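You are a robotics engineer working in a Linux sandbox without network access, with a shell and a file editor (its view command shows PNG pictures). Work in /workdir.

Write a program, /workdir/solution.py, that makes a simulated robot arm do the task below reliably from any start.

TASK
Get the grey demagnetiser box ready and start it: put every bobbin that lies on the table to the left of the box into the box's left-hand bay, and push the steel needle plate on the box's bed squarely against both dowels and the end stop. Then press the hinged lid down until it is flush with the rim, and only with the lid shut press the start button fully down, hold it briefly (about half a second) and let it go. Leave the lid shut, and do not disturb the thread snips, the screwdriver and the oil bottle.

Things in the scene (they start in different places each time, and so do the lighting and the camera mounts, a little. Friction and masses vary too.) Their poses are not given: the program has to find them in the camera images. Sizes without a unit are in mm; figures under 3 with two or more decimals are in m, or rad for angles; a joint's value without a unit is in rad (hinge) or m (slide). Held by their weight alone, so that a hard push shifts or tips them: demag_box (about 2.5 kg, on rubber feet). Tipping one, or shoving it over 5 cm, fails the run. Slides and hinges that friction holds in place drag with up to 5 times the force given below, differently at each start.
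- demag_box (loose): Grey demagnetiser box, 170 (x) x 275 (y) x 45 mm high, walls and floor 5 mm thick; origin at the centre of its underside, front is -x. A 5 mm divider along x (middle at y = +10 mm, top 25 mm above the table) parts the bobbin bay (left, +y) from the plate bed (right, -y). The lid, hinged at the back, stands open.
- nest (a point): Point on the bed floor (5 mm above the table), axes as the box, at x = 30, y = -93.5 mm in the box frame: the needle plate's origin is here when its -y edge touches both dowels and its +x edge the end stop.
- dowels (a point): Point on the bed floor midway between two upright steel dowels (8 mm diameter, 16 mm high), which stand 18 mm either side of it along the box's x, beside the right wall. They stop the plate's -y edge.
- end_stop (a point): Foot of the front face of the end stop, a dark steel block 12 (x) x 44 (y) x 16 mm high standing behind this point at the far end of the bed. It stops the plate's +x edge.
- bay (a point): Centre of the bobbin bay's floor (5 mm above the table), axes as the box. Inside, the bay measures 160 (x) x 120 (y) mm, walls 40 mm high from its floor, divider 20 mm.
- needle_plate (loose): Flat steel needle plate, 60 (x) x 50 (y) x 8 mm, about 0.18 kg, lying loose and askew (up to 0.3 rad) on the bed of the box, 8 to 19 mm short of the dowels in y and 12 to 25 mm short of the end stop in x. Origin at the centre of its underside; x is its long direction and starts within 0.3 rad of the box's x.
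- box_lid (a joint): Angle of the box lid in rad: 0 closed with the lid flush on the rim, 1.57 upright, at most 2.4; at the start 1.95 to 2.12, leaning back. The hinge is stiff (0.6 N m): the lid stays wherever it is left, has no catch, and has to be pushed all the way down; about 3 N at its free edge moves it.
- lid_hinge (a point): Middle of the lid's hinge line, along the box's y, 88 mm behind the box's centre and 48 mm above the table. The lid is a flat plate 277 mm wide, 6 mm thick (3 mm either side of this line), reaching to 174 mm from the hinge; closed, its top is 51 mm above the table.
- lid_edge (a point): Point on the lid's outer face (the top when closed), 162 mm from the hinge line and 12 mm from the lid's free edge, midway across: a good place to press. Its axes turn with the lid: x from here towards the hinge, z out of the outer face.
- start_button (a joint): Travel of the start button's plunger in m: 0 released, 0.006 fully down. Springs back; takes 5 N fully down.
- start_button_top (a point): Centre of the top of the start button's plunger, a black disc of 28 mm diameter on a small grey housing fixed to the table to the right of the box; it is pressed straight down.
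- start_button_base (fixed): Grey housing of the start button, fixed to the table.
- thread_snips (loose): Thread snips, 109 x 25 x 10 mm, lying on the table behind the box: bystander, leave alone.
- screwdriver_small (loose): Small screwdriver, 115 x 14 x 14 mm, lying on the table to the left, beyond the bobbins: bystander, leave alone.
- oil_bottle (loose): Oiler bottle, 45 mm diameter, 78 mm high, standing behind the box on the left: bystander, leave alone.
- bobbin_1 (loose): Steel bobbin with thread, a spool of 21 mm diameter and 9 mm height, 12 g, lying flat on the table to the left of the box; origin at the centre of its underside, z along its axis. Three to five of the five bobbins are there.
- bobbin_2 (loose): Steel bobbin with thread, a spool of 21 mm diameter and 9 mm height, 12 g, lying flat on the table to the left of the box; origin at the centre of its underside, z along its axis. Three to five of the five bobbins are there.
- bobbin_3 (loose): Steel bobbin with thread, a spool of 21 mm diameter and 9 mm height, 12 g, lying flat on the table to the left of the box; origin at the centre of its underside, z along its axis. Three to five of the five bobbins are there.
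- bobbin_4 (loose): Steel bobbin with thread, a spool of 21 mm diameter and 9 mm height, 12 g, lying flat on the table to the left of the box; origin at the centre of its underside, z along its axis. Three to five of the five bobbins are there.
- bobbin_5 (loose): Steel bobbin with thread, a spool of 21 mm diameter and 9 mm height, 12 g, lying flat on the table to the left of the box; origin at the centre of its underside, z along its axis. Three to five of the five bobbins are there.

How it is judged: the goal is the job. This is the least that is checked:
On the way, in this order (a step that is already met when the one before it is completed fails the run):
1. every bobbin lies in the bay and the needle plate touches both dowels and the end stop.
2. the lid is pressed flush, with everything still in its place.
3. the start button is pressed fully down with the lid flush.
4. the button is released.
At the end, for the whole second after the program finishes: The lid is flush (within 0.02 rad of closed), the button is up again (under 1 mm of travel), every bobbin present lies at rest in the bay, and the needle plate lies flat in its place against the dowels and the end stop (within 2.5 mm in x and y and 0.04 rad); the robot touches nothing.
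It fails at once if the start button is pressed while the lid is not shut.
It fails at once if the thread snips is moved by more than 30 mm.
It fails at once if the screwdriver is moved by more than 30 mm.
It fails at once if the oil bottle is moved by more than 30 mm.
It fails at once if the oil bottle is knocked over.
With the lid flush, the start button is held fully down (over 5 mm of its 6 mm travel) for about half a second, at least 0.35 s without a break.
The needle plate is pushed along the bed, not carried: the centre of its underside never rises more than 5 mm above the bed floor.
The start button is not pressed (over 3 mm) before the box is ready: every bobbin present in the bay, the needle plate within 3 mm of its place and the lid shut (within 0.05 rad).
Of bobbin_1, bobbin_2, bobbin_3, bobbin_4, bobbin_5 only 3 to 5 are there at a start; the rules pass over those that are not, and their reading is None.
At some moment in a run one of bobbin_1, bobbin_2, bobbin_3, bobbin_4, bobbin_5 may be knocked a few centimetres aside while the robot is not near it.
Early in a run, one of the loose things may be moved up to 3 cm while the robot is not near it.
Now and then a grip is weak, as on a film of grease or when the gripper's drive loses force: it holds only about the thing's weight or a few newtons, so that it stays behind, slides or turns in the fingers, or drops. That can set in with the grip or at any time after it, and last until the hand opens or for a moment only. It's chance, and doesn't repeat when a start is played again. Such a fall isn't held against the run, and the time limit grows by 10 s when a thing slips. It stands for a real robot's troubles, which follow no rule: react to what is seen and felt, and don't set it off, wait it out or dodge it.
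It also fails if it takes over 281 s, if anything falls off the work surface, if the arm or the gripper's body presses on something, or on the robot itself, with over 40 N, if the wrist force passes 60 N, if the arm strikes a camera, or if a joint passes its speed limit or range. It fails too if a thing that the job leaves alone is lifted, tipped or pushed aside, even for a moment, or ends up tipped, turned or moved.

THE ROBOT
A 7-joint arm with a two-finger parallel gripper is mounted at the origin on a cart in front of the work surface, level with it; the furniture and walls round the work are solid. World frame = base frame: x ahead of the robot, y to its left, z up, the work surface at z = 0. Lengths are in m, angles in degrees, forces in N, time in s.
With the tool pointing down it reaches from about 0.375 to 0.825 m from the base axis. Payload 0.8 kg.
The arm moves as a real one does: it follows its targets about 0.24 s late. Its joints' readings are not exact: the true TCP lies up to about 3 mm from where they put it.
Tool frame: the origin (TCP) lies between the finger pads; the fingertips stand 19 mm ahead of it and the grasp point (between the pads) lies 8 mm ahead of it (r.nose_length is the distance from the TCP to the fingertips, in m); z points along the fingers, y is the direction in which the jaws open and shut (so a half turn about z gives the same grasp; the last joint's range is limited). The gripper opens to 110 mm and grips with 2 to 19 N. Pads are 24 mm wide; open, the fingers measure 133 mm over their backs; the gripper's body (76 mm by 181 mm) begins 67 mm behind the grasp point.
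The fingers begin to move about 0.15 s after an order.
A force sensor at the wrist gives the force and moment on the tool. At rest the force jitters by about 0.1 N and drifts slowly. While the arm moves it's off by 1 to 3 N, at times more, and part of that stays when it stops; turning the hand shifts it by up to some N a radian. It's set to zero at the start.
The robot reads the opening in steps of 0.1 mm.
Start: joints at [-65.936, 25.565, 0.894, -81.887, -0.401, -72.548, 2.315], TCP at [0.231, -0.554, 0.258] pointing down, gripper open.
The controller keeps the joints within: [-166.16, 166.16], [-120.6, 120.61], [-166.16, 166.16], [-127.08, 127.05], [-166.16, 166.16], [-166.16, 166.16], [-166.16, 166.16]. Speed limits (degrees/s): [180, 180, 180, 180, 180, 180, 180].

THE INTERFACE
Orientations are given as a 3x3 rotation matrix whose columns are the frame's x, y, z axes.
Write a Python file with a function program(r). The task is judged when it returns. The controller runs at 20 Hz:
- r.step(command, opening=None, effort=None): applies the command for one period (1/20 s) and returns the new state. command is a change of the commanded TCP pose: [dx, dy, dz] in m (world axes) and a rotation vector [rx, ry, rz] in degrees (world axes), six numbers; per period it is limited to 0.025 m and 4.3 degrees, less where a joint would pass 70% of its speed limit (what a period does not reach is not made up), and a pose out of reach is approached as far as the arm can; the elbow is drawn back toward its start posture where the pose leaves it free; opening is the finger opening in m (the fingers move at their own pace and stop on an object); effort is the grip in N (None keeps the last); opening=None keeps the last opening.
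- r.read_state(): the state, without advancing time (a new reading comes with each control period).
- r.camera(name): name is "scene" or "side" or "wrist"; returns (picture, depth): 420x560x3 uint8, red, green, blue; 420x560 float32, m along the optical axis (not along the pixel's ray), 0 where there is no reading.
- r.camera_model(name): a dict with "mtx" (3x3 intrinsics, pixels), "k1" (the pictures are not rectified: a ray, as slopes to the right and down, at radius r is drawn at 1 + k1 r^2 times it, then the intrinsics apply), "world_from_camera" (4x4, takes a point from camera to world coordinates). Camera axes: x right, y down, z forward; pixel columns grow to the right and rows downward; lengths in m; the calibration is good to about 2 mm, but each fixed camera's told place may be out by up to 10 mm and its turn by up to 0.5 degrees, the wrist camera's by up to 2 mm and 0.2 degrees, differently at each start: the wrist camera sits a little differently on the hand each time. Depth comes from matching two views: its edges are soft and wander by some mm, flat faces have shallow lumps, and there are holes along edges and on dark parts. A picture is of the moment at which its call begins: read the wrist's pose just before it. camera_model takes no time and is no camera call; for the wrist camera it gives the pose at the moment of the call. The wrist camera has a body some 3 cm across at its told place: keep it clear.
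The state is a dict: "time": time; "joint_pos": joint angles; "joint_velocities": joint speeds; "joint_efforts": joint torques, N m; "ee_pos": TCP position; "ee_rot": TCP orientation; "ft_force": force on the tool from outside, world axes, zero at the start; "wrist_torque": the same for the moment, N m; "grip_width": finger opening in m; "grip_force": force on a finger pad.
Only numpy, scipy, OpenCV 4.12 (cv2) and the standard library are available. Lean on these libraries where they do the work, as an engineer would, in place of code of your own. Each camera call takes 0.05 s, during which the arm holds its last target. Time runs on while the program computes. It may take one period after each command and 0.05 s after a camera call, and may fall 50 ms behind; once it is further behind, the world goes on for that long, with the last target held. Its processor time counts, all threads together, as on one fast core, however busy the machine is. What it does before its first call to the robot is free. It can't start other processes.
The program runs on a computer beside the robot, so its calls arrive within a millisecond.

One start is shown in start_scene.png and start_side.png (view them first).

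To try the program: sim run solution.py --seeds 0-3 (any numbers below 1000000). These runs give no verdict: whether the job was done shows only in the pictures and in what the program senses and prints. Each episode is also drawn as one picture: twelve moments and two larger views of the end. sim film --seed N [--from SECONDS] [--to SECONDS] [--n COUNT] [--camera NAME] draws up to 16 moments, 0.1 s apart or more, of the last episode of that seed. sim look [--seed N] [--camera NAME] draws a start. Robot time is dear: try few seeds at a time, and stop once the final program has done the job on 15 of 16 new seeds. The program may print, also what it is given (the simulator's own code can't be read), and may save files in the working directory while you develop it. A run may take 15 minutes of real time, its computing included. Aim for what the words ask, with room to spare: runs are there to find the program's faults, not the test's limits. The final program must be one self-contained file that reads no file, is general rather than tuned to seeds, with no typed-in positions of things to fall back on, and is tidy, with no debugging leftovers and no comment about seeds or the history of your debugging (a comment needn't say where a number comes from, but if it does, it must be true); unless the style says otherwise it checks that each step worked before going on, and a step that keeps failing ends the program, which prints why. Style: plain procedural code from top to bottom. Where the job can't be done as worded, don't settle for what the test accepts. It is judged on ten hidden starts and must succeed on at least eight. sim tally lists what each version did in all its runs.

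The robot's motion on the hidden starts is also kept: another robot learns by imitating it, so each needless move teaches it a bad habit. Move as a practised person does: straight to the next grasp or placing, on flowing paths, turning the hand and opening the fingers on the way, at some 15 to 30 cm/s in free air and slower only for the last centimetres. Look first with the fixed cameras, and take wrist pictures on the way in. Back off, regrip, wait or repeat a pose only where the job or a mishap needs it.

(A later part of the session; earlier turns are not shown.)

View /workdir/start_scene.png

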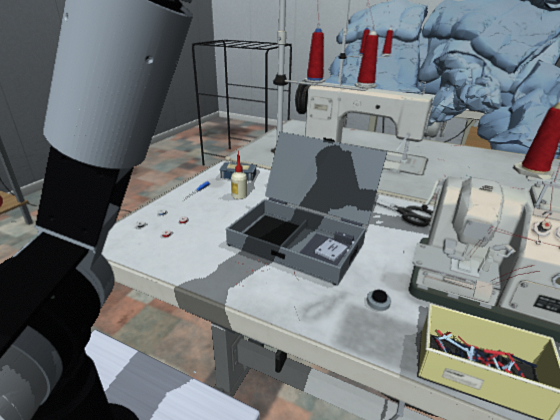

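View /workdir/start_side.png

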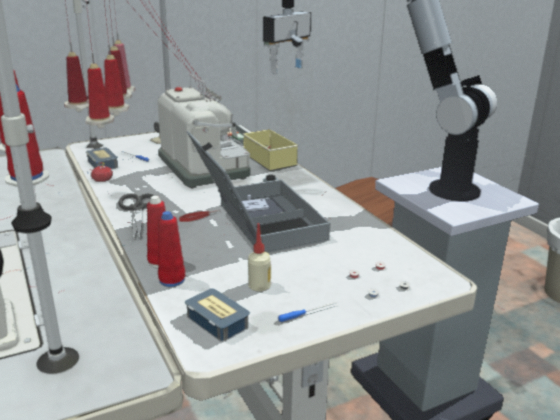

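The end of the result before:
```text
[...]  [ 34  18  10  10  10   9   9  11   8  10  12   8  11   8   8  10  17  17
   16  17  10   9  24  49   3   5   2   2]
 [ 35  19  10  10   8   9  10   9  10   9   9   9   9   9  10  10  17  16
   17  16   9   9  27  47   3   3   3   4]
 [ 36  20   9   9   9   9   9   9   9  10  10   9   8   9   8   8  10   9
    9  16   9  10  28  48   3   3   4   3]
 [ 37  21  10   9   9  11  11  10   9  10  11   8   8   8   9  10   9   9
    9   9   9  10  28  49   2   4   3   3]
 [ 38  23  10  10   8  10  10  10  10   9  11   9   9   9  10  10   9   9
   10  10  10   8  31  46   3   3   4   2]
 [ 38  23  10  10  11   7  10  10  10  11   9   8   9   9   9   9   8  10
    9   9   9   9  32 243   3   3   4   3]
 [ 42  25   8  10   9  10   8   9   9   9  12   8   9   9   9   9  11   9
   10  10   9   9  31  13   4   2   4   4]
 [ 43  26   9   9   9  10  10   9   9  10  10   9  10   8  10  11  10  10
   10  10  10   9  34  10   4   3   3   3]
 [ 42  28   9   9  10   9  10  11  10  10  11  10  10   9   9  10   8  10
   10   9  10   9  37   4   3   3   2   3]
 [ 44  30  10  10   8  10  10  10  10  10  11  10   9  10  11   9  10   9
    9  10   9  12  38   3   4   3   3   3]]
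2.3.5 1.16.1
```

```bash
cd /workdir; cat > solution.py <<'E'
"""Load the demagnetiser box, shut its lid and press the start button.

Lengths are in m, angles in rad. Heights are measured from the table, and the
hand is placed by its fingertips, always pointing down. Its yaw is the heading
of the tool's x axis, on which side the wrist camera sits.
"""
from types import SimpleNamespace

import cv2
import numpy as np
from scipy import ndimage
from scipy.spatial.transform import Rotation

# The box, in its own frame.
BOX_HALF = np.array([0.085, 0.1375])
WALL = 0.005
FLOOR = 0.005
RIM = 0.045
DIVIDER_Y = 0.010
NEST = np.array([0.030, -0.0935])
HINGE = np.array([0.088, 0.048])            # x, z
LID_LENGTH = 0.174
LID_HALF_THICK = 0.003
BAY_SLOTS = [(x, y) for x in (0.012, -0.020, -0.052) for y in (0.094, 0.051)]

PLATE_HALF = np.array([0.030, 0.025])
PLATE_HEIGHT = 0.008
BOBBIN_RADIUS = 0.0105
BUTTON_TRAVEL = 0.006

# The hand.
TIP_HALF_WIDTH = 0.012
TIP_THICK = 0.006
PICK_OPENING = 0.040
RELEASE_OPENING = 0.031
PUSH_OPENING = 0.016
GRIP_FORCE = 12.0
TIP_GAP = 0.0025                            # fingertips above the surface worked on
TRAVEL_Z = 0.075

# Motion.
DT = 0.05
FREE_SPEED = 0.27
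NEAR_SPEED = 0.13
BRAKING = 0.6
MAX_ACCEL = 1.3
MAX_SPIN = 1.4
SPIN_ACCEL = 4.0

# The height map that the wrist pictures fill in.
MAP_ORIGIN = np.array([0.2, -0.5])
MAP_CELL = 0.0015
MAP_SHAPE = (420, 720)


class Failure(Exception):
    """A step keeps failing, so the job cannot go on."""


# ---------------------------------------------------------------- geometry

def rot(angle):
    c, s = np.cos(angle), np.sin(angle)
    return np.array([[c, -s], [s, c]])


def to_frame(pose, xy):
    """World xy into the planar frame pose = (x, y, yaw)."""
    return (np.asarray(xy) - pose[:2]) @ rot(pose[2])


def from_frame(pose, xy):
    return np.asarray(xy) @ rot(pose[2]).T + pose[:2]


def box_point(s, x, y, z):
    return np.append(from_frame(s.box, (x, y)), z)


def outside_rectangle(xy, half):
    """Distance of points from a centred rectangle, negative inside it."""
    d = np.abs(xy) - half
    return np.maximum(d[..., 0], d[..., 1])


def lid_point(angle, radius):
    """(x, z) in the box frame of a point on the lid's outer face."""
    c, s = np.cos(angle), np.sin(angle)
    return HINGE + radius * np.array([-c, s]) + LID_HALF_THICK * np.array([s, c])


# ------------------------------------------------------------------ motion

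def tip(s):
    """Where the fingertips are now."""
    return s.state["ee_pos"] - (0, 0, s.nose + s.table_z)


def target(s):
    """Where the fingertips have been told to be."""
    return s.command - (0, 0, s.nose + s.table_z)


def step(r, s, shift=(0, 0, 0), turn=0.0):
    shift = np.asarray(shift, float)
    s.state = r.step([*shift, 0, 0, np.degrees(turn)], opening=s.opening, effort=GRIP_FORCE)
    s.command = s.command + shift
    s.yaw += turn
    s.velocity, s.spin = shift / DT, turn / DT
    s.forces = s.forces[-5:] + [s.state["ft_force"]]


def stopping_speed(distance, braking):
    """Highest speed from which the arm still stops within the distance."""
    return min(np.sqrt(2 * braking * distance + (braking * DT / 2) ** 2) - braking * DT / 2,
               distance / DT)


def move(r, s, goal, yaw=None, speed=FREE_SPEED, blend=0.0, until=None):
    """Head for goal. With blend, return that far short of it and still moving,
    so that the next move rounds the corner. True if until() ended the move."""
    yaw = s.yaw if yaw is None else yaw
    while True:
        to_go, to_turn = goal - target(s), yaw - s.yaw
        distance = np.linalg.norm(to_go)
        if distance <= max(blend, 1e-4) and abs(to_turn) <= max(8 * blend, 1e-3):
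            return False
        wanted = to_go / max(distance, 1e-9) * min(speed, stopping_speed(distance, BRAKING))
        change = wanted - s.velocity
        change *= min(1.0, MAX_ACCEL * DT / max(np.linalg.norm(change), 1e-9))
        spin = np.sign(to_turn) * min(MAX_SPIN, stopping_speed(abs(to_turn), SPIN_ACCEL / 2))
        spin = s.spin + np.clip(spin - s.spin, -SPIN_ACCEL * DT, SPIN_ACCEL * DT)
        step(r, s, (s.velocity + change) * DT, spin * DT)
        if until and until():
            return True


def catch_up(r, s, within=0.002, until=None):
    """Hold the target until the arm, which runs late, has come this close."""
    for _ in range(12):
        if np.linalg.norm(tip(s) - target(s)) < within:
            break
        step(r, s)
        if until and until():
            return True
    return False


def rise(r, s, z=TRAVEL_Z, blend=0.012):
    if target(s)[2] < z - blend:
        move(r, s, np.append(target(s)[:2], z), blend=blend)


def force(s, periods=1):
    return np.mean(s.forces[-periods:], axis=0)


def lower(r, s, goal, speed=NEAR_SPEED):
    """Go down to goal; False, and no longer pressing, if the fingers land on something."""
    zero = force(s, 4)[2]

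    def landed():
        return force(s)[2] - zero > 5.0

    if move(r, s, goal, speed=speed, until=landed) or catch_up(r, s, until=landed):
        step(r, s, (0, 0, min(tip(s)[2] + 0.001 - target(s)[2], 0.024)))
        s.velocity = np.zeros(3)
        catch_up(r, s)
        return tip(s)[2] - goal[2] < 0.004
    return True


def creep(r, s, direction, zero, limit, reach, speed=0.008):
    """Advance slowly until the force against the motion reaches limit; False if it never does."""
    for _ in range(int(reach / (speed * DT))):
        if (zero - force(s, 2)) @ direction > limit:
            return True
        step(r, s, direction * speed * DT)
    return False


# ----------------------------------------------------------------- cameras

def picture(r, s, name):
    """Colour, depth, world points and world rays of one camera picture."""
    model = r.camera_model(name)
    colour, depth = r.camera(name)
    if name not in s.rays:
        v, u = np.mgrid[:depth.shape[0], :depth.shape[1]].astype(np.float32)
        flat = cv2.undistortPoints(np.dstack([u, v]).reshape(-1, 1, 2), model["mtx"],
                                   np.array([model["k1"], 0, 0, 0])).reshape(*depth.shape, 2)
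        s.rays[name] = np.dstack([flat, np.ones_like(depth)])
    pose = model["world_from_camera"]
    points = cv2.transform(s.rays[name] * depth[..., None], pose[:3])
    return SimpleNamespace(colour=colour, depth=depth, points=points, model=model, pose=pose)


def smooth_depth(depth, step_limit):
    """Pixels with a reading that is not on a depth edge."""
    kernel = np.ones((3, 3), np.uint8)
    nearest = cv2.erode(np.where(depth > 0, depth, np.float32(9)), kernel)
    return (depth > 0) & (cv2.dilate(depth, kernel) - nearest < step_limit)


def fit_plane(xy, z, tolerances):
    """Coefficients (a, b, c) of the dominant plane z = a x + b y + c near z = 0."""
    terms = np.column_stack([xy, np.ones(len(z))])
    plane = np.array([0, 0, np.median(z[np.abs(z) < tolerances[0]])])
    for tolerance in tolerances[1:]:
        near = np.abs(z - terms @ plane) < tolerance
        plane = np.linalg.lstsq(terms[near], z[near], rcond=None)[0]
    return plane


def levelled(points, plane):
    """The points with their heights taken from the plane."""
    out = points.copy()
    out[:, 2] -= points[:, :2] @ plane[:2].astype(np.float32) + np.float32(plane[2])
    return out


def fixed_cloud(view):
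    """A fixed camera's points over the work area, levelled on the table."""
    p = view.points[smooth_depth(view.depth, 0.03)]
    p = p[(p[:, 0] > 0.25) & (p[:, 0] < 0.85) & (np.abs(p[:, 1]) < 0.55) & (p[:, 2] > -0.04)]
    view.plane = fit_plane(p[::5, :2], p[::5, 2], (0.025, 0.012, 0.006, 0.004))
    return levelled(p, view.plane)


def map_index(xy, cell=MAP_CELL):
    return np.floor((np.asarray(xy) - MAP_ORIGIN) / cell).astype(int)


def map_position(index, cell=MAP_CELL):
    return (np.asarray(index) + 0.5) * cell + MAP_ORIGIN


def raster(points, cell=MAP_CELL):
    """Highest point in each map cell, -1 where there is none."""
    shape = tuple(int(n * MAP_CELL / cell) for n in MAP_SHAPE)
    i, j = map_index(points[:, :2], cell).T
    inside = (i >= 0) & (i < shape[0]) & (j >= 0) & (j < shape[1])
    grid = np.full(shape[0] * shape[1], -1, np.float32)
    np.maximum.at(grid, (i * shape[1] + j)[inside], points[inside, 2])
    return grid.reshape(shape)


def find_box(cloud):
    """Search a fixed camera's points for the rectangle of the rim."""
    cell = 0.004
    rim = cloud[np.abs(cloud[:, 2] - RIM + 0.003) < 0.008]
    seen = cv2.dilate((raster(rim, cell) > 0).astype(np.float32), np.ones((2, 2)), anchor=(0, 0))
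    offsets = np.moveaxis(np.mgrid[-42:43, -42:43], 0, -1) * cell
    best = (0.0, None)
    for yaw in np.arange(-0.6, 0.61, 0.04):
        edge = outside_rectangle(offsets @ rot(yaw), BOX_HALF - WALL / 2)
        outline = (np.abs(edge) < cell).astype(np.float32)
        score = cv2.filter2D(seen, -1, outline / outline.sum(), borderType=cv2.BORDER_CONSTANT)
        if score.max() > best[0]:
            where = np.unravel_index(score.argmax(), score.shape)
            best = (score.max(), np.append(map_position(where, cell), yaw))
    if best[0] < 0.45:
        raise Failure("the box is not to be seen")
    return fit_rim(best[1], rim, (0.012, 0.008))


def fit_rim(box, rim, tolerances):
    """Refine the box pose on points of the front and side rims. The back rim is left
    out, since the lid meets it; what the points leave open stays as it was."""
    box = box.copy()
    half = BOX_HALF - WALL / 2
    for tolerance in tolerances:
        x, y = to_frame(box, rim[:, :2]).T
        off_front, off_side = x + half[0], y - np.sign(y) * half[1]
        front = (np.abs(off_front) < tolerance) & (np.abs(y) < half[1] - tolerance - WALL)
        side = (np.abs(off_side) < tolerance) & (np.abs(x) < half[0] - tolerance - WALL)
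        rows = np.vstack([np.column_stack([np.ones_like(x), 0 * x, -y])[front],
                          np.column_stack([0 * x, np.ones_like(x), x])[side]])
        misfit = np.concatenate([off_front[front], off_side[side]])
        fix = np.linalg.solve(rows.T @ rows + np.diag([10, 10, 0.05]), rows.T @ misfit)
        box += np.append(rot(box[2]) @ fix[:2], fix[2])
    return box


def lid_angle(s, cloud):
    """The lid's angle from the points that lie within its sweep, None if too few do."""
    x, y = to_frame(s.box, cloud[:, :2]).T
    ahead, up = HINGE[0] - x, cloud[:, 2] - HINGE[1]
    radius, angle = np.hypot(ahead, up), np.arctan2(up, ahead)
    on_lid = (np.abs(y) < 0.11) & (radius > 0.08) & (radius < 0.16) & (angle > -0.03) & (angle < 2.45)
    if on_lid.sum() < 200:
        return None
    angle, radius = angle[on_lid], radius[on_lid]
    face = np.where(angle < 1.2, -1, 1)     # the outer face shows when nearly shut, else the inner
    return float(np.median(angle + face * LID_HALF_THICK / radius))


def find_button(s, cloud, near=None):
    """Centre of the button's top: a small round knob standing alone right of the box."""
    cell = 0.003
    heights = cv2.morphologyEx(raster(cloud, cell), cv2.MORPH_CLOSE, np.ones((3, 3)))
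    labels, count = ndimage.label(heights > 0.009)
    found = []
    for label, window in enumerate(ndimage.find_objects(labels), 1):
        own = labels[window] == label
        size = np.array(own.shape) * cell
        top = np.percentile(heights[window][own], 92)
        if size.min() < 0.024 or size.max() > 0.075 or own.mean() < 0.5 or not 0.013 < top < 0.045:
            continue
        crown = np.argwhere(own & (heights[window] > top - 0.004)) + [w.start for w in window]
        centre = map_position(crown.mean(axis=0), cell)
        x, y = to_frame(s.box, centre)
        if -0.45 < y < -BOX_HALF[1] and abs(x) < 0.2 and (near is None or np.linalg.norm(centre - near) < 0.03):
            found.append((np.abs(size - 0.045).sum() + abs(x) / 4, np.append(centre, top)))
    return min(found, key=lambda f: f[0])[1] if found else None


def dark_spots(s, view):
    """Table positions of the small dark spots that a fixed camera shows left of the box."""
    cell = 0.002
    corner = np.array([-0.22, BOX_HALF[1] + 0.012])
    local = np.moveaxis(np.mgrid[:200, :170], 0, -1) * cell + corner
    xy = from_frame(s.box, local.reshape(-1, 2))
    world = np.column_stack([xy, xy @ view.plane[:2] + view.plane[2] + 0.003])
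    seen = (world - view.pose[:3, 3]) @ view.pose[:3, :3]
    slopes = seen[:, :2] / seen[:, 2:]
    slopes *= 1 + view.model["k1"] * (slopes ** 2).sum(axis=1, keepdims=True)
    pixels = slopes * np.diag(view.model["mtx"])[:2] + view.model["mtx"][:2, 2]
    grey = cv2.remap(view.colour.min(axis=2).astype(np.float32),
                     pixels.reshape(200, 170, 2).astype(np.float32), None, cv2.INTER_LINEAR)
    grey = cv2.GaussianBlur(grey, (0, 0), 1.5)
    ground = cv2.morphologyEx(grey, cv2.MORPH_CLOSE, np.ones((21, 21)))
    labels, _ = ndimage.label((grey < 0.85 * ground) & (ground > 0.75 * np.percentile(grey, 80)))
    spots = []
    for label, window in enumerate(ndimage.find_objects(labels), 1):
        own = labels[window] == label
        if own.sum() >= 12 and max(own.shape) * cell < 0.04:
            spots.append(from_frame(s.box, local[window][own].mean(axis=0)))
    return spots


def bobbin_hints(s, scene, side):
    """Rough places of bobbins: dark spots on which both fixed cameras agree."""
    others = dark_spots(s, side)
    pairs = [(a, b) for a in dark_spots(s, scene) for b in others if np.linalg.norm(a - b) < 0.035]
    return [(a + b) / 2 for a, b in pairs]


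def look(r, s):
    """Take a wrist picture; bring the table height, box pose and height map up to date."""
    s.state = r.read_state()
    view = picture(r, s, "wrist")
    hand = np.eye(4)
    hand[:3, :3], hand[:3, 3] = s.state["ee_rot"], s.state["ee_pos"]
    x, y, z = cv2.split(cv2.transform(view.points, np.linalg.inv(hand)[:3]))
    own = (view.depth > 0) & (x < 0.045) & (np.abs(y) < 0.1) & (z < s.nose + 0.008)
    own = cv2.dilate(own.astype(np.uint8), np.ones((9, 9))) > 0
    cloud = view.points[smooth_depth(view.depth, 0.008) & ~own & (view.points[..., 2] > -0.02)]

    sample = cloud[::23]
    edge = outside_rectangle(to_frame(s.box, sample[:, :2]), BOX_HALF)
    ground = (sample[:, 2] - FLOOR * (edge < 0))[np.abs(edge) > 0.015]
    plane = fit_plane(sample[np.abs(edge) > 0.015, :2], ground, (0.012, 0.004, 0.002, 0.0015))
    s.table_z = plane @ (*s.state["ee_pos"][:2], 1)
    s.cloud = levelled(cloud, plane)
    if s.lid_open:
        rim = s.cloud[np.abs(s.cloud[:, 2] - RIM) < 0.003][::2]
        s.box = fit_rim(s.box, rim, (0.035, 0.02, 0.008, 0.005, 0.005))
        fresh = raster(s.cloud)
        np.copyto(s.heights, fresh, where=fresh > -1)
        find_bobbins(s)


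def disc(radius):
    n = int(radius / MAP_CELL)
    return (np.hypot(*np.mgrid[-n:n + 1, -n:n + 1]) * MAP_CELL <= radius).astype(np.float32)


def find_bobbins(s):
    """Sort the bobbins in the height map into those in the bay and those still to fetch."""
    low, high = np.maximum(map_index(s.box[:2] - 0.3), 0), map_index(s.box[:2] + (0.2, 0.55))
    heights = s.heights[low[0]:high[0], low[1]:high[1]]

    def outline(half, centre=(0, 0)):
        corners = from_frame(s.box, half * np.array([[1, 1], [1, -1], [-1, -1], [-1, 1]]) + centre)
        mask = np.zeros(heights.shape, np.uint8)
        return cv2.fillConvexPoly(mask, (map_index(corners) - low)[:, ::-1].astype(np.int32), 1) > 0

    above = cv2.medianBlur(heights - np.float32(FLOOR) * outline(BOX_HALF), 3)
    top = ((above > 0.006) & (above < 0.012)).astype(np.float32)
    flat = ((above > -0.5) & (above < 0.004)).astype(np.float32)
    core, ring = disc(0.009), disc(0.0185)
    hole = disc(0.014)
    ring -= np.pad(hole, (len(ring) - len(hole)) // 2)
    filled = cv2.filter2D(top, -1, core / core.sum())
    around = cv2.filter2D(top, -1, ring / ring.sum())
    clear = cv2.filter2D(flat, -1, ring / ring.sum())
    score = np.where((filled > 0.75) & (around < 0.35) & (clear > 0.3), filled - around, 0)

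    s.stowed, s.loose = [], []
    while score.max() > 0:
        peak = np.array(np.unravel_index(score.argmax(), score.shape))
        patch = tuple(slice(max(p - 8, 0), p + 9) for p in peak)
        centre = map_position(np.argwhere(top[patch] > 0).mean(axis=0) + [w.start for w in patch] + low)
        cv2.circle(score, (int(peak[1]), int(peak[0])), int(0.016 / MAP_CELL), 0, -1)
        x, y = to_frame(s.box, centre)
        if outside_rectangle(np.array([x, y]), BOX_HALF) < 0 and y > DIVIDER_Y:
            s.stowed.append(centre)
        elif y > DIVIDER_Y or x < BOX_HALF[0] - 0.03:
            s.loose.append(centre)
    s.hints = [h for h in s.hints if (map_patch(s, h, 0.02) == -1).mean() > 0.2]


def map_patch(s, xy, radius):
    low, high = np.maximum(map_index(xy - radius), 0), map_index(xy + radius) + 1
    return s.heights[low[0]:high[0], low[1]:high[1]]


def find_plate(s):
    """The plate's pose in the box frame from the last wrist picture, None if not all in view."""
    p = s.cloud[np.abs(s.cloud[:, 2] - FLOOR - PLATE_HEIGHT) < 0.003]
    xy = to_frame(s.box, p[:, :2])
    corner, cell = -BOX_HALF + WALL, 0.001
    xy = xy[(xy > corner).all(axis=1) & (xy < (-corner[0], DIVIDER_Y)).all(axis=1)]
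    index = ((xy - corner) / cell).astype(int)
    mask = np.zeros((165, 150), np.uint8)
    mask[index[:, 0], index[:, 1]] = 1
    mask = cv2.morphologyEx(mask, cv2.MORPH_CLOSE, np.ones((3, 3)))
    mask = cv2.morphologyEx(mask, cv2.MORPH_OPEN, cv2.getStructuringElement(cv2.MORPH_ELLIPSE, (9, 9)))
    labels, count = ndimage.label(mask)
    if count == 0:
        return None
    cells = np.argwhere(labels == 1 + np.bincount(labels.ravel())[1:].argmax())
    centre, size, angle = cv2.minAreaRect(((cells + 0.5) * cell + corner).astype(np.float32))
    angle = np.radians(angle) + (np.pi / 2 if size[0] < size[1] else 0)
    if np.abs(sorted(size, reverse=True) - 2 * PLATE_HALF).max() > 0.005:
        return None
    return np.array([*centre, (angle + np.pi / 2) % np.pi - np.pi / 2])


# --------------------------------------------------------------- clearance

def obstacles(s, xy, floor, spare):
    """Points the hand must keep off when working at xy; what is within spare of xy is the work."""
    low = np.maximum(map_index(xy - 0.05), 0)
    patch = map_patch(s, xy, 0.05)
    cells = np.argwhere(patch > floor + 0.004)
    near = np.column_stack([map_position(cells + low), patch[tuple(cells.T)]])
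    groups = [near[np.linalg.norm(near[:, :2] - xy, axis=1) > spare],
              s.tall[np.linalg.norm(s.tall[:, :2] - xy, axis=1) < 0.14]]
    if s.lid_open:
        across = np.linspace(-BOX_HALF[1], BOX_HALF[1], 28)
        for radius in np.linspace(0, LID_LENGTH, 12):
            x, z = lid_point(s.lid, radius)
            row = from_frame(s.box, np.column_stack([np.full(28, x), across]))
            groups.append(np.column_stack([row, np.full(28, z)]))
    return np.vstack(groups)


def clearance(points, xy, z, yaw, opening):
    """Least sideways room between the points and the hand with its fingertips at (xy, z)."""
    local = to_frame(np.append(xy, yaw), points[:, :2])
    parts = (  # centre x, half x, half y, height of the underside, margin
        (0.0, TIP_HALF_WIDTH, opening / 2 + TIP_THICK, -0.01, 0.0),
        (0.0, TIP_HALF_WIDTH, opening / 2 + 0.012, 0.030, 0.0),
        (0.0, 0.038, 0.091, 0.068, 0.012),
        (0.067, 0.018, 0.025, 0.125, 0.012))
    room = 1.0
    for x, half_x, half_y, underside, margin in parts:
        level = local[points[:, 2] > z + underside]
        if len(level):
            room = min(room, outside_rectangle(level - (x, 0), (half_x, half_y)).min() - margin)
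    return room


def choose_yaw(s, xy, z, opening, points, enough):
    """The yaw nearest to the present one that leaves enough room, or else the roomiest."""
    options = s.yaw + np.radians([0] + [k * a for a in range(15, 121, 15) for k in (1, -1)])
    options = options[np.abs(options - np.arctan2(xy[1], xy[0])) < 2.4]
    rooms = []
    for yaw in options:
        rooms.append(clearance(points, xy, z, yaw, opening))
        if rooms[-1] >= enough:
            return yaw
    return options[np.argmax(np.array(rooms) - 0.001 * np.abs(options - s.yaw))]


# ------------------------------------------------------------------- steps

def survey(r):
    """Find everything roughly with the fixed cameras, then fly in over the box."""
    state = r.read_state()
    s = SimpleNamespace(
        state=state, nose=r.nose_length, command=state["ee_pos"].copy(), velocity=np.zeros(3),
        yaw=np.arctan2(state["ee_rot"][1, 0], state["ee_rot"][0, 0]), spin=0.0, opening=PICK_OPENING,
        forces=[state["ft_force"]], rays={}, table_z=0.0, lid_open=True, total=0,
        heights=np.full(MAP_SHAPE, -1, np.float32))
    s.opening = None
    scene, side = picture(r, s, "scene"), picture(r, s, "side")
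    picture(r, s, "wrist")                  # works out this camera's rays while the arm is still
    cloud, side_cloud = fixed_cloud(scene), fixed_cloud(side)
    s.box = find_box(cloud)
    s.lid = lid_angle(s, cloud)
    s.button = find_button(s, cloud)
    if s.lid is None or s.button is None:
        raise Failure("the lid or the start button is not to be seen")
    s.hints = bobbin_hints(s, scene, side)

    # Tall things beside the box. Depth misses thin tops such as a spout, so they count as taller.
    tall = np.vstack([cloud, side_cloud])[::2]
    beside = np.abs(to_frame(s.box, tall[:, :2])[:, 1]) > BOX_HALF[1] + 0.02
    s.tall = tall[beside & (tall[:, 2] > 0.06) & (tall[:, 2] < 0.22)] + (0, 0, 0.04)

    s.opening = PICK_OPENING
    move(r, s, box_point(s, -0.05, 0.08, 0.19), s.box[2], blend=0.06)
    look(r, s)
    return s


def holding(s):
    return s.state["grip_width"] > 0.006


def grasp_plan(s, xy):
    """Fingertip goal and yaw for taking the bobbin at xy."""
    floor = FLOOR if outside_rectangle(to_frame(s.box, xy), BOX_HALF) < 0 else 0.0
    points = obstacles(s, xy, floor, BOBBIN_RADIUS + 0.004)
    return np.append(xy, floor + TIP_GAP), choose_yaw(s, xy, floor, PICK_OPENING, points, 0.005)


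def pick(r, s, xy):
    """Take the bobbin at or near xy; False if it is not there or the grasp misses."""
    s.opening = PICK_OPENING
    for _ in range(3):
        _, yaw = grasp_plan(s, xy)
        move(r, s, np.append(xy, TRAVEL_Z + 0.01), yaw, blend=0.008)
        look(r, s)
        s.total = max(s.total, len(s.stowed) + len(s.loose))
        if not s.loose:
            return False
        aimed, xy = xy, min(s.loose, key=lambda b: np.linalg.norm(b - xy))
        goal, yaw = grasp_plan(s, xy)
        if np.linalg.norm(xy - aimed) < 0.02 and abs(yaw - s.yaw) < 0.3:
            break
    else:
        return False
    move(r, s, goal + (0, 0, 0.04), yaw, blend=0.015)
    if not lower(r, s, goal):
        rise(r, s)
        return False
    s.opening = 0.0
    for _ in range(20):
        width = s.state["grip_width"]
        step(r, s)
        if s.state["grip_width"] < PICK_OPENING - 0.008 and width - s.state["grip_width"] < 0.0005:
            break
    map_patch(s, xy, BOBBIN_RADIUS + 0.002)[:] = goal[2] - TIP_GAP
    rise(r, s)
    return holding(s)


def free_slot(s):
    """The first place in the bay with room for the bobbin and the fingers, or else the roomiest."""
    slots = from_frame(s.box, BAY_SLOTS)
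    rooms = [min([outside_rectangle(to_frame(np.append(slot, s.box[2]), b),
                                    (TIP_HALF_WIDTH, RELEASE_OPENING / 2 + TIP_THICK)) - BOBBIN_RADIUS
                  for b in s.stowed] + [0.004]) for slot in slots]
    return slots[np.argmax(rooms)]


def place(r, s):
    """Set the held bobbin down in the bay; False if it slips out on the way."""
    def lost():
        return not holding(s)

    if move(r, s, np.append(free_slot(s), TRAVEL_Z), s.box[2], blend=0.008, until=lost):
        return False
    look(r, s)
    slot = free_slot(s)
    if move(r, s, np.append(slot, RIM), s.box[2], blend=0.012, until=lost):
        return False
    lower(r, s, np.append(slot, FLOOR + TIP_GAP + 0.001))
    delivered = holding(s)
    s.opening = RELEASE_OPENING
    for _ in range(10):
        step(r, s)
        if s.state["grip_width"] > RELEASE_OPENING - 0.005:
            break
    rise(r, s)
    return delivered


def look_round(r, s, x, y, z=0.17):
    """Look down from high over a place given in the box frame."""
    s.opening = PICK_OPENING
    rise(r, s)
    move(r, s, box_point(s, x, y, z), s.box[2])
    catch_up(r, s, 0.01)
    look(r, s)


def stow_bobbins(r, s):
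    """Carry bobbins to the bay until none is left outside and all are counted in it."""
    mishaps = 0
    searches = [(-0.06, 0.07), (-0.07, 0.26), (0.0, 0.26), (-0.06, -0.07)]
    while True:
        candidates = s.loose or s.hints
        if candidates:
            xy = min(candidates, key=lambda b: np.linalg.norm(b - s.box[:2]))
            s.hints = [h for h in s.hints if h is not xy]
            if pick(r, s, xy) and place(r, s):
                find_bobbins(s)
                if not (s.loose or s.hints):
                    move(r, s, box_point(s, -0.05, -0.01, 0.11), blend=0.03)
                    look(r, s)
                continue
            mishaps += 1
            print("a bobbin was missed or slipped; looking again")
            if mishaps > 8:
                raise Failure("the bobbins keep escaping the grasp")
            x, y = to_frame(s.box, tip(s)[:2])
            look_round(r, s, min(x, 0.0), y, 0.13)
        elif len(s.stowed) >= max(s.total, 3):
            return
        elif searches:
            look_round(r, s, *searches.pop(0))
        else:
            raise Failure(f"{len(s.stowed)} of {s.total} bobbins are in the bay and no other is to be seen")


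def plate_reach(plate):
    """Half the extent of the plate along the box's x and y."""
    return np.abs(rot(plate[2])) @ PLATE_HALF


def push_home(r, s, start, end):
    """Push the plate from start, in the box frame, until its stops are felt at about end."""
    z = FLOOR + TIP_GAP
    start, end = box_point(s, *start, z), box_point(s, *end, z)
    direction = (end - start) / np.linalg.norm(end - start)
    zero = force(s, 4)

    def stopped():
        return (zero - force(s, 2)) @ direction > 4.0

    if not (move(r, s, end - 0.002 * direction, speed=0.04, until=stopped)
            or catch_up(r, s, 0.003, until=stopped)):
        creep(r, s, direction, zero, 4.0, 0.012)
    back = (tip(s) - target(s)) @ direction - 0.004
    move(r, s, target(s) + back * direction, speed=NEAR_SPEED, blend=0.001)


def plate_seated(plate):
    return plate is not None and np.abs(plate[:2] - NEST).max() < 0.0018 and abs(plate[2]) < 0.03


def see_plate(r, s):
    plate = find_plate(s)
    if plate is None:
        look_round(r, s, -0.04, NEST[1] + 0.02, 0.10)
        plate = find_plate(s)
    if plate is None:
        raise Failure("the needle plate is not to be seen")
    return plate


def seat_plate(r, s):
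    """Push the plate back against the end stop, then along it against the dowels."""
    z = FLOOR + TIP_GAP
    plate = see_plate(r, s)
    for _ in range(4):
        s.opening = PUSH_OPENING
        behind = plate[0] - plate_reach(plate)[0] - TIP_HALF_WIDTH - 0.006
        move(r, s, box_point(s, behind, plate[1], TRAVEL_Z), s.box[2], blend=0.008)
        look(r, s)
        plate = see_plate(r, s)
        behind = plate[0] - plate_reach(plate)[0] - TIP_HALF_WIDTH - 0.006
        line = (3 * plate[1] + NEST[1]) / 4
        against = NEST[0] - PLATE_HALF[0] - TIP_HALF_WIDTH
        move(r, s, box_point(s, behind, line, 0.04), s.box[2], blend=0.012)
        if lower(r, s, box_point(s, behind, line, z)):
            push_home(r, s, (behind, line), (against, line))

            s.opening = 0.0
            beside = plate[1] + PLATE_HALF[1] + TIP_THICK + 0.010
            hop = FLOOR + PLATE_HEIGHT + 0.014
            rise(r, s, hop, 0.006)
            move(r, s, box_point(s, NEST[0] - 0.002, beside, hop), speed=NEAR_SPEED, blend=0.005)
            if lower(r, s, box_point(s, NEST[0] - 0.002, beside, z), 0.06):
                push_home(r, s, (NEST[0] - 0.002, beside), (NEST[0], NEST[1] + PLATE_HALF[1] + TIP_THICK))
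        rise(r, s)
        move(r, s, box_point(s, 0.0, -0.02, 0.16), blend=0.03)
        look(r, s)
        plate = see_plate(r, s)
        if plate_seated(plate):
            return
        print("the needle plate is not home yet; pushing again")
    raise Failure("the needle plate will not go home")


def lid_contact(s, angle, overlap):
    """Fingertip place for driving the lid at this angle, overlap in from its free edge.
    Past upright the sides of the fingers bear on that edge; after it their tips on its face."""
    if angle > np.pi / 2:
        x, z = lid_point(angle, LID_LENGTH) - (0, overlap)
    else:
        x, z = lid_point(angle, LID_LENGTH - overlap)
    return box_point(s, x + TIP_HALF_WIDTH, 0.0, z)


def close_lid(r, s):
    """Reach behind the lid, draw it over and press it down on the rim."""
    s.opening = 0.0
    angle = lid_angle(s, fixed_cloud(picture(r, s, "scene"))) if s.lid is None else s.lid
    edge_x, edge_z = lid_point(angle, LID_LENGTH)
    over = edge_z + 0.03
    move(r, s, box_point(s, edge_x - 0.07, 0, over), s.box[2], blend=0.03)
    move(r, s, box_point(s, edge_x + TIP_HALF_WIDTH + 0.02, 0, over), blend=0.01)
    move(r, s, box_point(s, edge_x + TIP_HALF_WIDTH + 0.016, 0, edge_z - 0.016), speed=NEAR_SPEED, blend=0.004)
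    zero = force(s, 4)
    move(r, s, lid_contact(s, angle, 0.016), speed=0.06, blend=0.003)
    while angle > 0.02:
        angle = max(angle - min(0.5, 0.15 + 2 * angle) * DT, 0.02)
        overlap = np.interp(angle, (0.9, 1.8), (0.024, 0.016))
        step(r, s, lid_contact(s, angle, overlap) - target(s))
    down = np.array([0, 0, -1.0])
    creep(r, s, down, zero, 20.0, 0.012)
    s.lid_open = False
    rise(r, s, 0.11, 0.02)
    look(r, s)
    print("lid", lid_angle(s, s.cloud))


def press_button(r, s):
    """Press the button fully down, hold it for half a second and let it go."""
    xy = s.button[:2]
    yaw = choose_yaw(s, xy, s.button[2] - BUTTON_TRAVEL, 0.0, obstacles(s, xy, 0.0, 0.045), 0.01)
    move(r, s, np.append(xy, 0.11), yaw, blend=0.008)
    look(r, s)
    button = find_button(s, s.cloud, xy)
    print("button", s.button, button, yaw)
    lower(r, s, button + (0, 0, 0.002))
    zero = force(s, 3)
    creep(r, s, np.array([0, 0, -1.0]), zero, 9.0, 0.02, 0.015)
    for _ in range(8):
        step(r, s)
    rise(r, s, 0.08, 0.0)
    catch_up(r, s)


def program(r):
    try:
        s = survey(r)
        stow_bobbins(r, s)
        seat_plate(r, s)
        close_lid(r, s)
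        press_button(r, s)
    except Failure as failure:
        print("Stopped:", failure)
E
cat > off.py <<'E'
import pickle,glob,time,numpy as np,solution as S
from types import SimpleNamespace as N
np.set_printoptions(precision=4,suppress=True,linewidth=170)
class R:
    nose_length=.019
    def __init__(s,g): s.g=g; s.st=g.get('s') or g['log'][0]; s.w=g.get('wrist') or g['shots'][0]
    def read_state(s): return s.st
    def camera_model(s,n): return (s.w if n=='wrist' else s.g[n])[0]
    def camera(s,n): return (s.w if n=='wrist' else s.g[n])[1:3]
S.move=lambda *a,**k:None
look=S.look;S.look=lambda r,s:None
for f in sorted(glob.glob('d/[gh]_*')):
    g=pickle.load(open(f,'rb'));r=R(g);t=time.process_time();s=S.survey(r)
    print(f,round(time.process_time()-t,2),'box',s.box,'lid',s.lid,'btn',s.button,'hints',np.array(s.hints).round(3).tolist())
    for sh in g.get('shots',[]):
        r.w=sh;r.st=sh[3];t=time.process_time();look(r,s);t=time.process_time()-t
        print('  ',round(t,3),s.box,round(s.table_z,4),np.array(s.loose).round(4).tolist(),s.stowed,len(s.hints),S.find_plate(s),S.find_button(s,s.cloud))
E
python3 off.py
```

```text
d/g_1799215391392.pkl 0.54 box [ 0.5012 -0.0432  0.0285] lid 2.080692392368226 btn [ 0.4213 -0.2736  0.0239] hints [[0.429, 0.327], [0.495, 0.322], [0.498, 0.242], [0.596, 0.308]]
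d/g_1799215391698.pkl 0.52 box [ 0.5019 -0.0363 -0.1198] lid 1.9967293300221787 btn [ 0.4306 -0.2673  0.0198] hints [[0.434, 0.319], [0.433, 0.244], [0.502, 0.322], [0.497, 0.252], [0.558, 0.241], [0.675, 0.202], [0.688, 0.188], [0.701, 0.19]]
d/g_1799215391906.pkl 0.43 box [0.5234 0.025  0.1366] lid 2.0508672863983244 btn [ 0.427  -0.2685  0.0229] hints [[0.435, 0.243], [0.429, 0.317], [0.495, 0.244], [0.572, 0.245], [0.654, 0.303], [0.669, 0.226]]
d/g_1799215391962.pkl 0.45 box [ 0.5183 -0.0488 -0.1514] lid 2.0587120458044446 btn [ 0.4414 -0.266   0.0234] hints [[0.426, 0.313], [0.419, 0.244], [0.492, 0.327], [0.489, 0.242], [0.495, 0.109], [0.562, 0.242]]
d/h_1799215520432.pkl 0.47 box [ 0.5273  0.0118 -0.0555] lid 1.963880085686013 btn [ 0.4502 -0.2654  0.0224] hints [[0.428, 0.322], [0.435, 0.249], [0.555, 0.246]]
   0.068 [ 0.5267  0.0113 -0.0527] -0.0009 [] [] 3 [ 0.004  -0.08   -0.2861] [ 0.4496 -0.2694  0.0238]
   0.073 [ 0.5282  0.0107 -0.0548] -0.0008 [[0.4301, 0.2489], [0.5517, 0.2472]] [] 1 [ 0.0044 -0.0819 -0.2861] [ 0.4515 -0.2698  0.0237]
   0.064 [ 0.5306  0.0109 -0.0552] -0.0008 [[0.4327, 0.2475], [0.5545, 0.245]] [] 1 None None
   0.066 [ 0.5308  0.0117 -0.0581] -0.0007 [[0.4328, 0.2476], [0.5552, 0.2448]] [] 1 None None
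   0.073 [ 0.5294  0.0102 -0.057 ] -0.0005 [[0.4315, 0.2489], [0.5535, 0.2471]] [] 1 [ 0.0043 -0.0803 -0.2749] None
   0.073 [ 0.5284  0.0127 -0.0542] -0.0005 [[0.4315, 0.2489], [0.5535, 0.2471], [0.5538, -0.0608]] [] 1 [ 0.0048 -0.0824 -0.2826] None
d/h_1799215520510.pkl 0.45 box [ 0.5205 -0.0305 -0.0302] lid 2.0661995744840076 btn [ 0.4242 -0.2832  0.0204] hints [[0.434, 0.255], [0.494, 0.319], [0.561, 0.251]]
   0.07 [ 0.5165 -0.0353 -0.0252] 0.005 [] [] 3 [ 0.015  -0.078  -0.0831] [ 0.4247 -0.2872  0.023 ]
   0.07 [ 0.5185 -0.0349 -0.0309] 0.0048 [[0.4294, 0.2453], [0.5561, 0.2431], [0.5542, -0.0994]] [] 2 [ 0.0162 -0.0788 -0.0713] [ 0.4245 -0.2814  0.0229]
   0.07 [ 0.5217 -0.0342 -0.0269] 0.0045 [[0.4919, 0.3104], [0.5579, 0.2432], [0.4324, 0.2453], [0.5542, -0.0994]] [] 0 None None
   0.066 [ 0.5217 -0.0342 -0.0269] 0.0038 [[0.4932, 0.3118], [0.5597, 0.2438], [0.4323, 0.2453], [0.5542, -0.0994]] [] 0 None None
   0.079 [ 0.5199 -0.0359 -0.0259] 0.0041 [[0.4306, 0.246], [0.4932, 0.3118], [0.5571, 0.2445], [0.5565, -0.0996]] [] 0 None None
   0.075 [ 0.5187 -0.0327 -0.026 ] 0.0042 [[0.4306, 0.246], [0.4932, 0.3118], [0.5571, 0.2445]] [] 0 [ 0.0157 -0.0807 -0.0997] None
d/h_1799215520689.pkl 0.43 box [ 0.5236 -0.0183 -0.1229] lid 2.10355081877845 btn [ 0.4261 -0.2619  0.0214] hints [[0.427, 0.306], [0.425, 0.243], [0.487, 0.312], [0.492, 0.238], [0.551, 0.236]]
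   0.063 [ 0.5301 -0.0181 -0.1113] 0.0001 [] [] 5 [ 0.0109 -0.0795 -0.2221] [ 0.4362 -0.2615  0.0238]
   0.064 [ 0.5325 -0.0179 -0.1146] 0.0001 [[0.4939, 0.245], [0.4261, 0.249], [0.5184, -0.0785]] [] 2 [ 0.0111 -0.0811 -0.1767] [ 0.4372 -0.2618  0.0231]
   0.064 [ 0.5353 -0.0172 -0.1149] -0.0001 [[0.4291, 0.2479], [0.4313, 0.3111], [0.4918, 0.3201], [0.4969, 0.2443], [0.5477, 0.2591], [0.5184, -0.0785]] [] 0 None None
   0.064 [ 0.5374 -0.0161 -0.1041] -0.0003 [[0.4292, 0.2482], [0.4314, 0.3119], [0.4921, 0.3202], [0.4981, 0.2449], [0.5482, 0.2596], [0.5184, -0.0785]] [] 0 None None
   0.073 [ 0.5337 -0.0186 -0.1142] -0.0001 [[0.4275, 0.2505], [0.4314, 0.3119], [0.4921, 0.3202], [0.4952, 0.2462], [0.5463, 0.2594]] [] 0 [ 0.0113 -0.0796 -0.1698] None
   0.072 [ 0.5328 -0.0158 -0.1134] -0.0001 [[0.4275, 0.2505], [0.4314, 0.3119], [0.4921, 0.3202], [0.4952, 0.2462], [0.5463, 0.2594]] [] 0 [ 0.0114 -0.0827 -0.2075] [ 0.437  -0.2547  0.0234]
```

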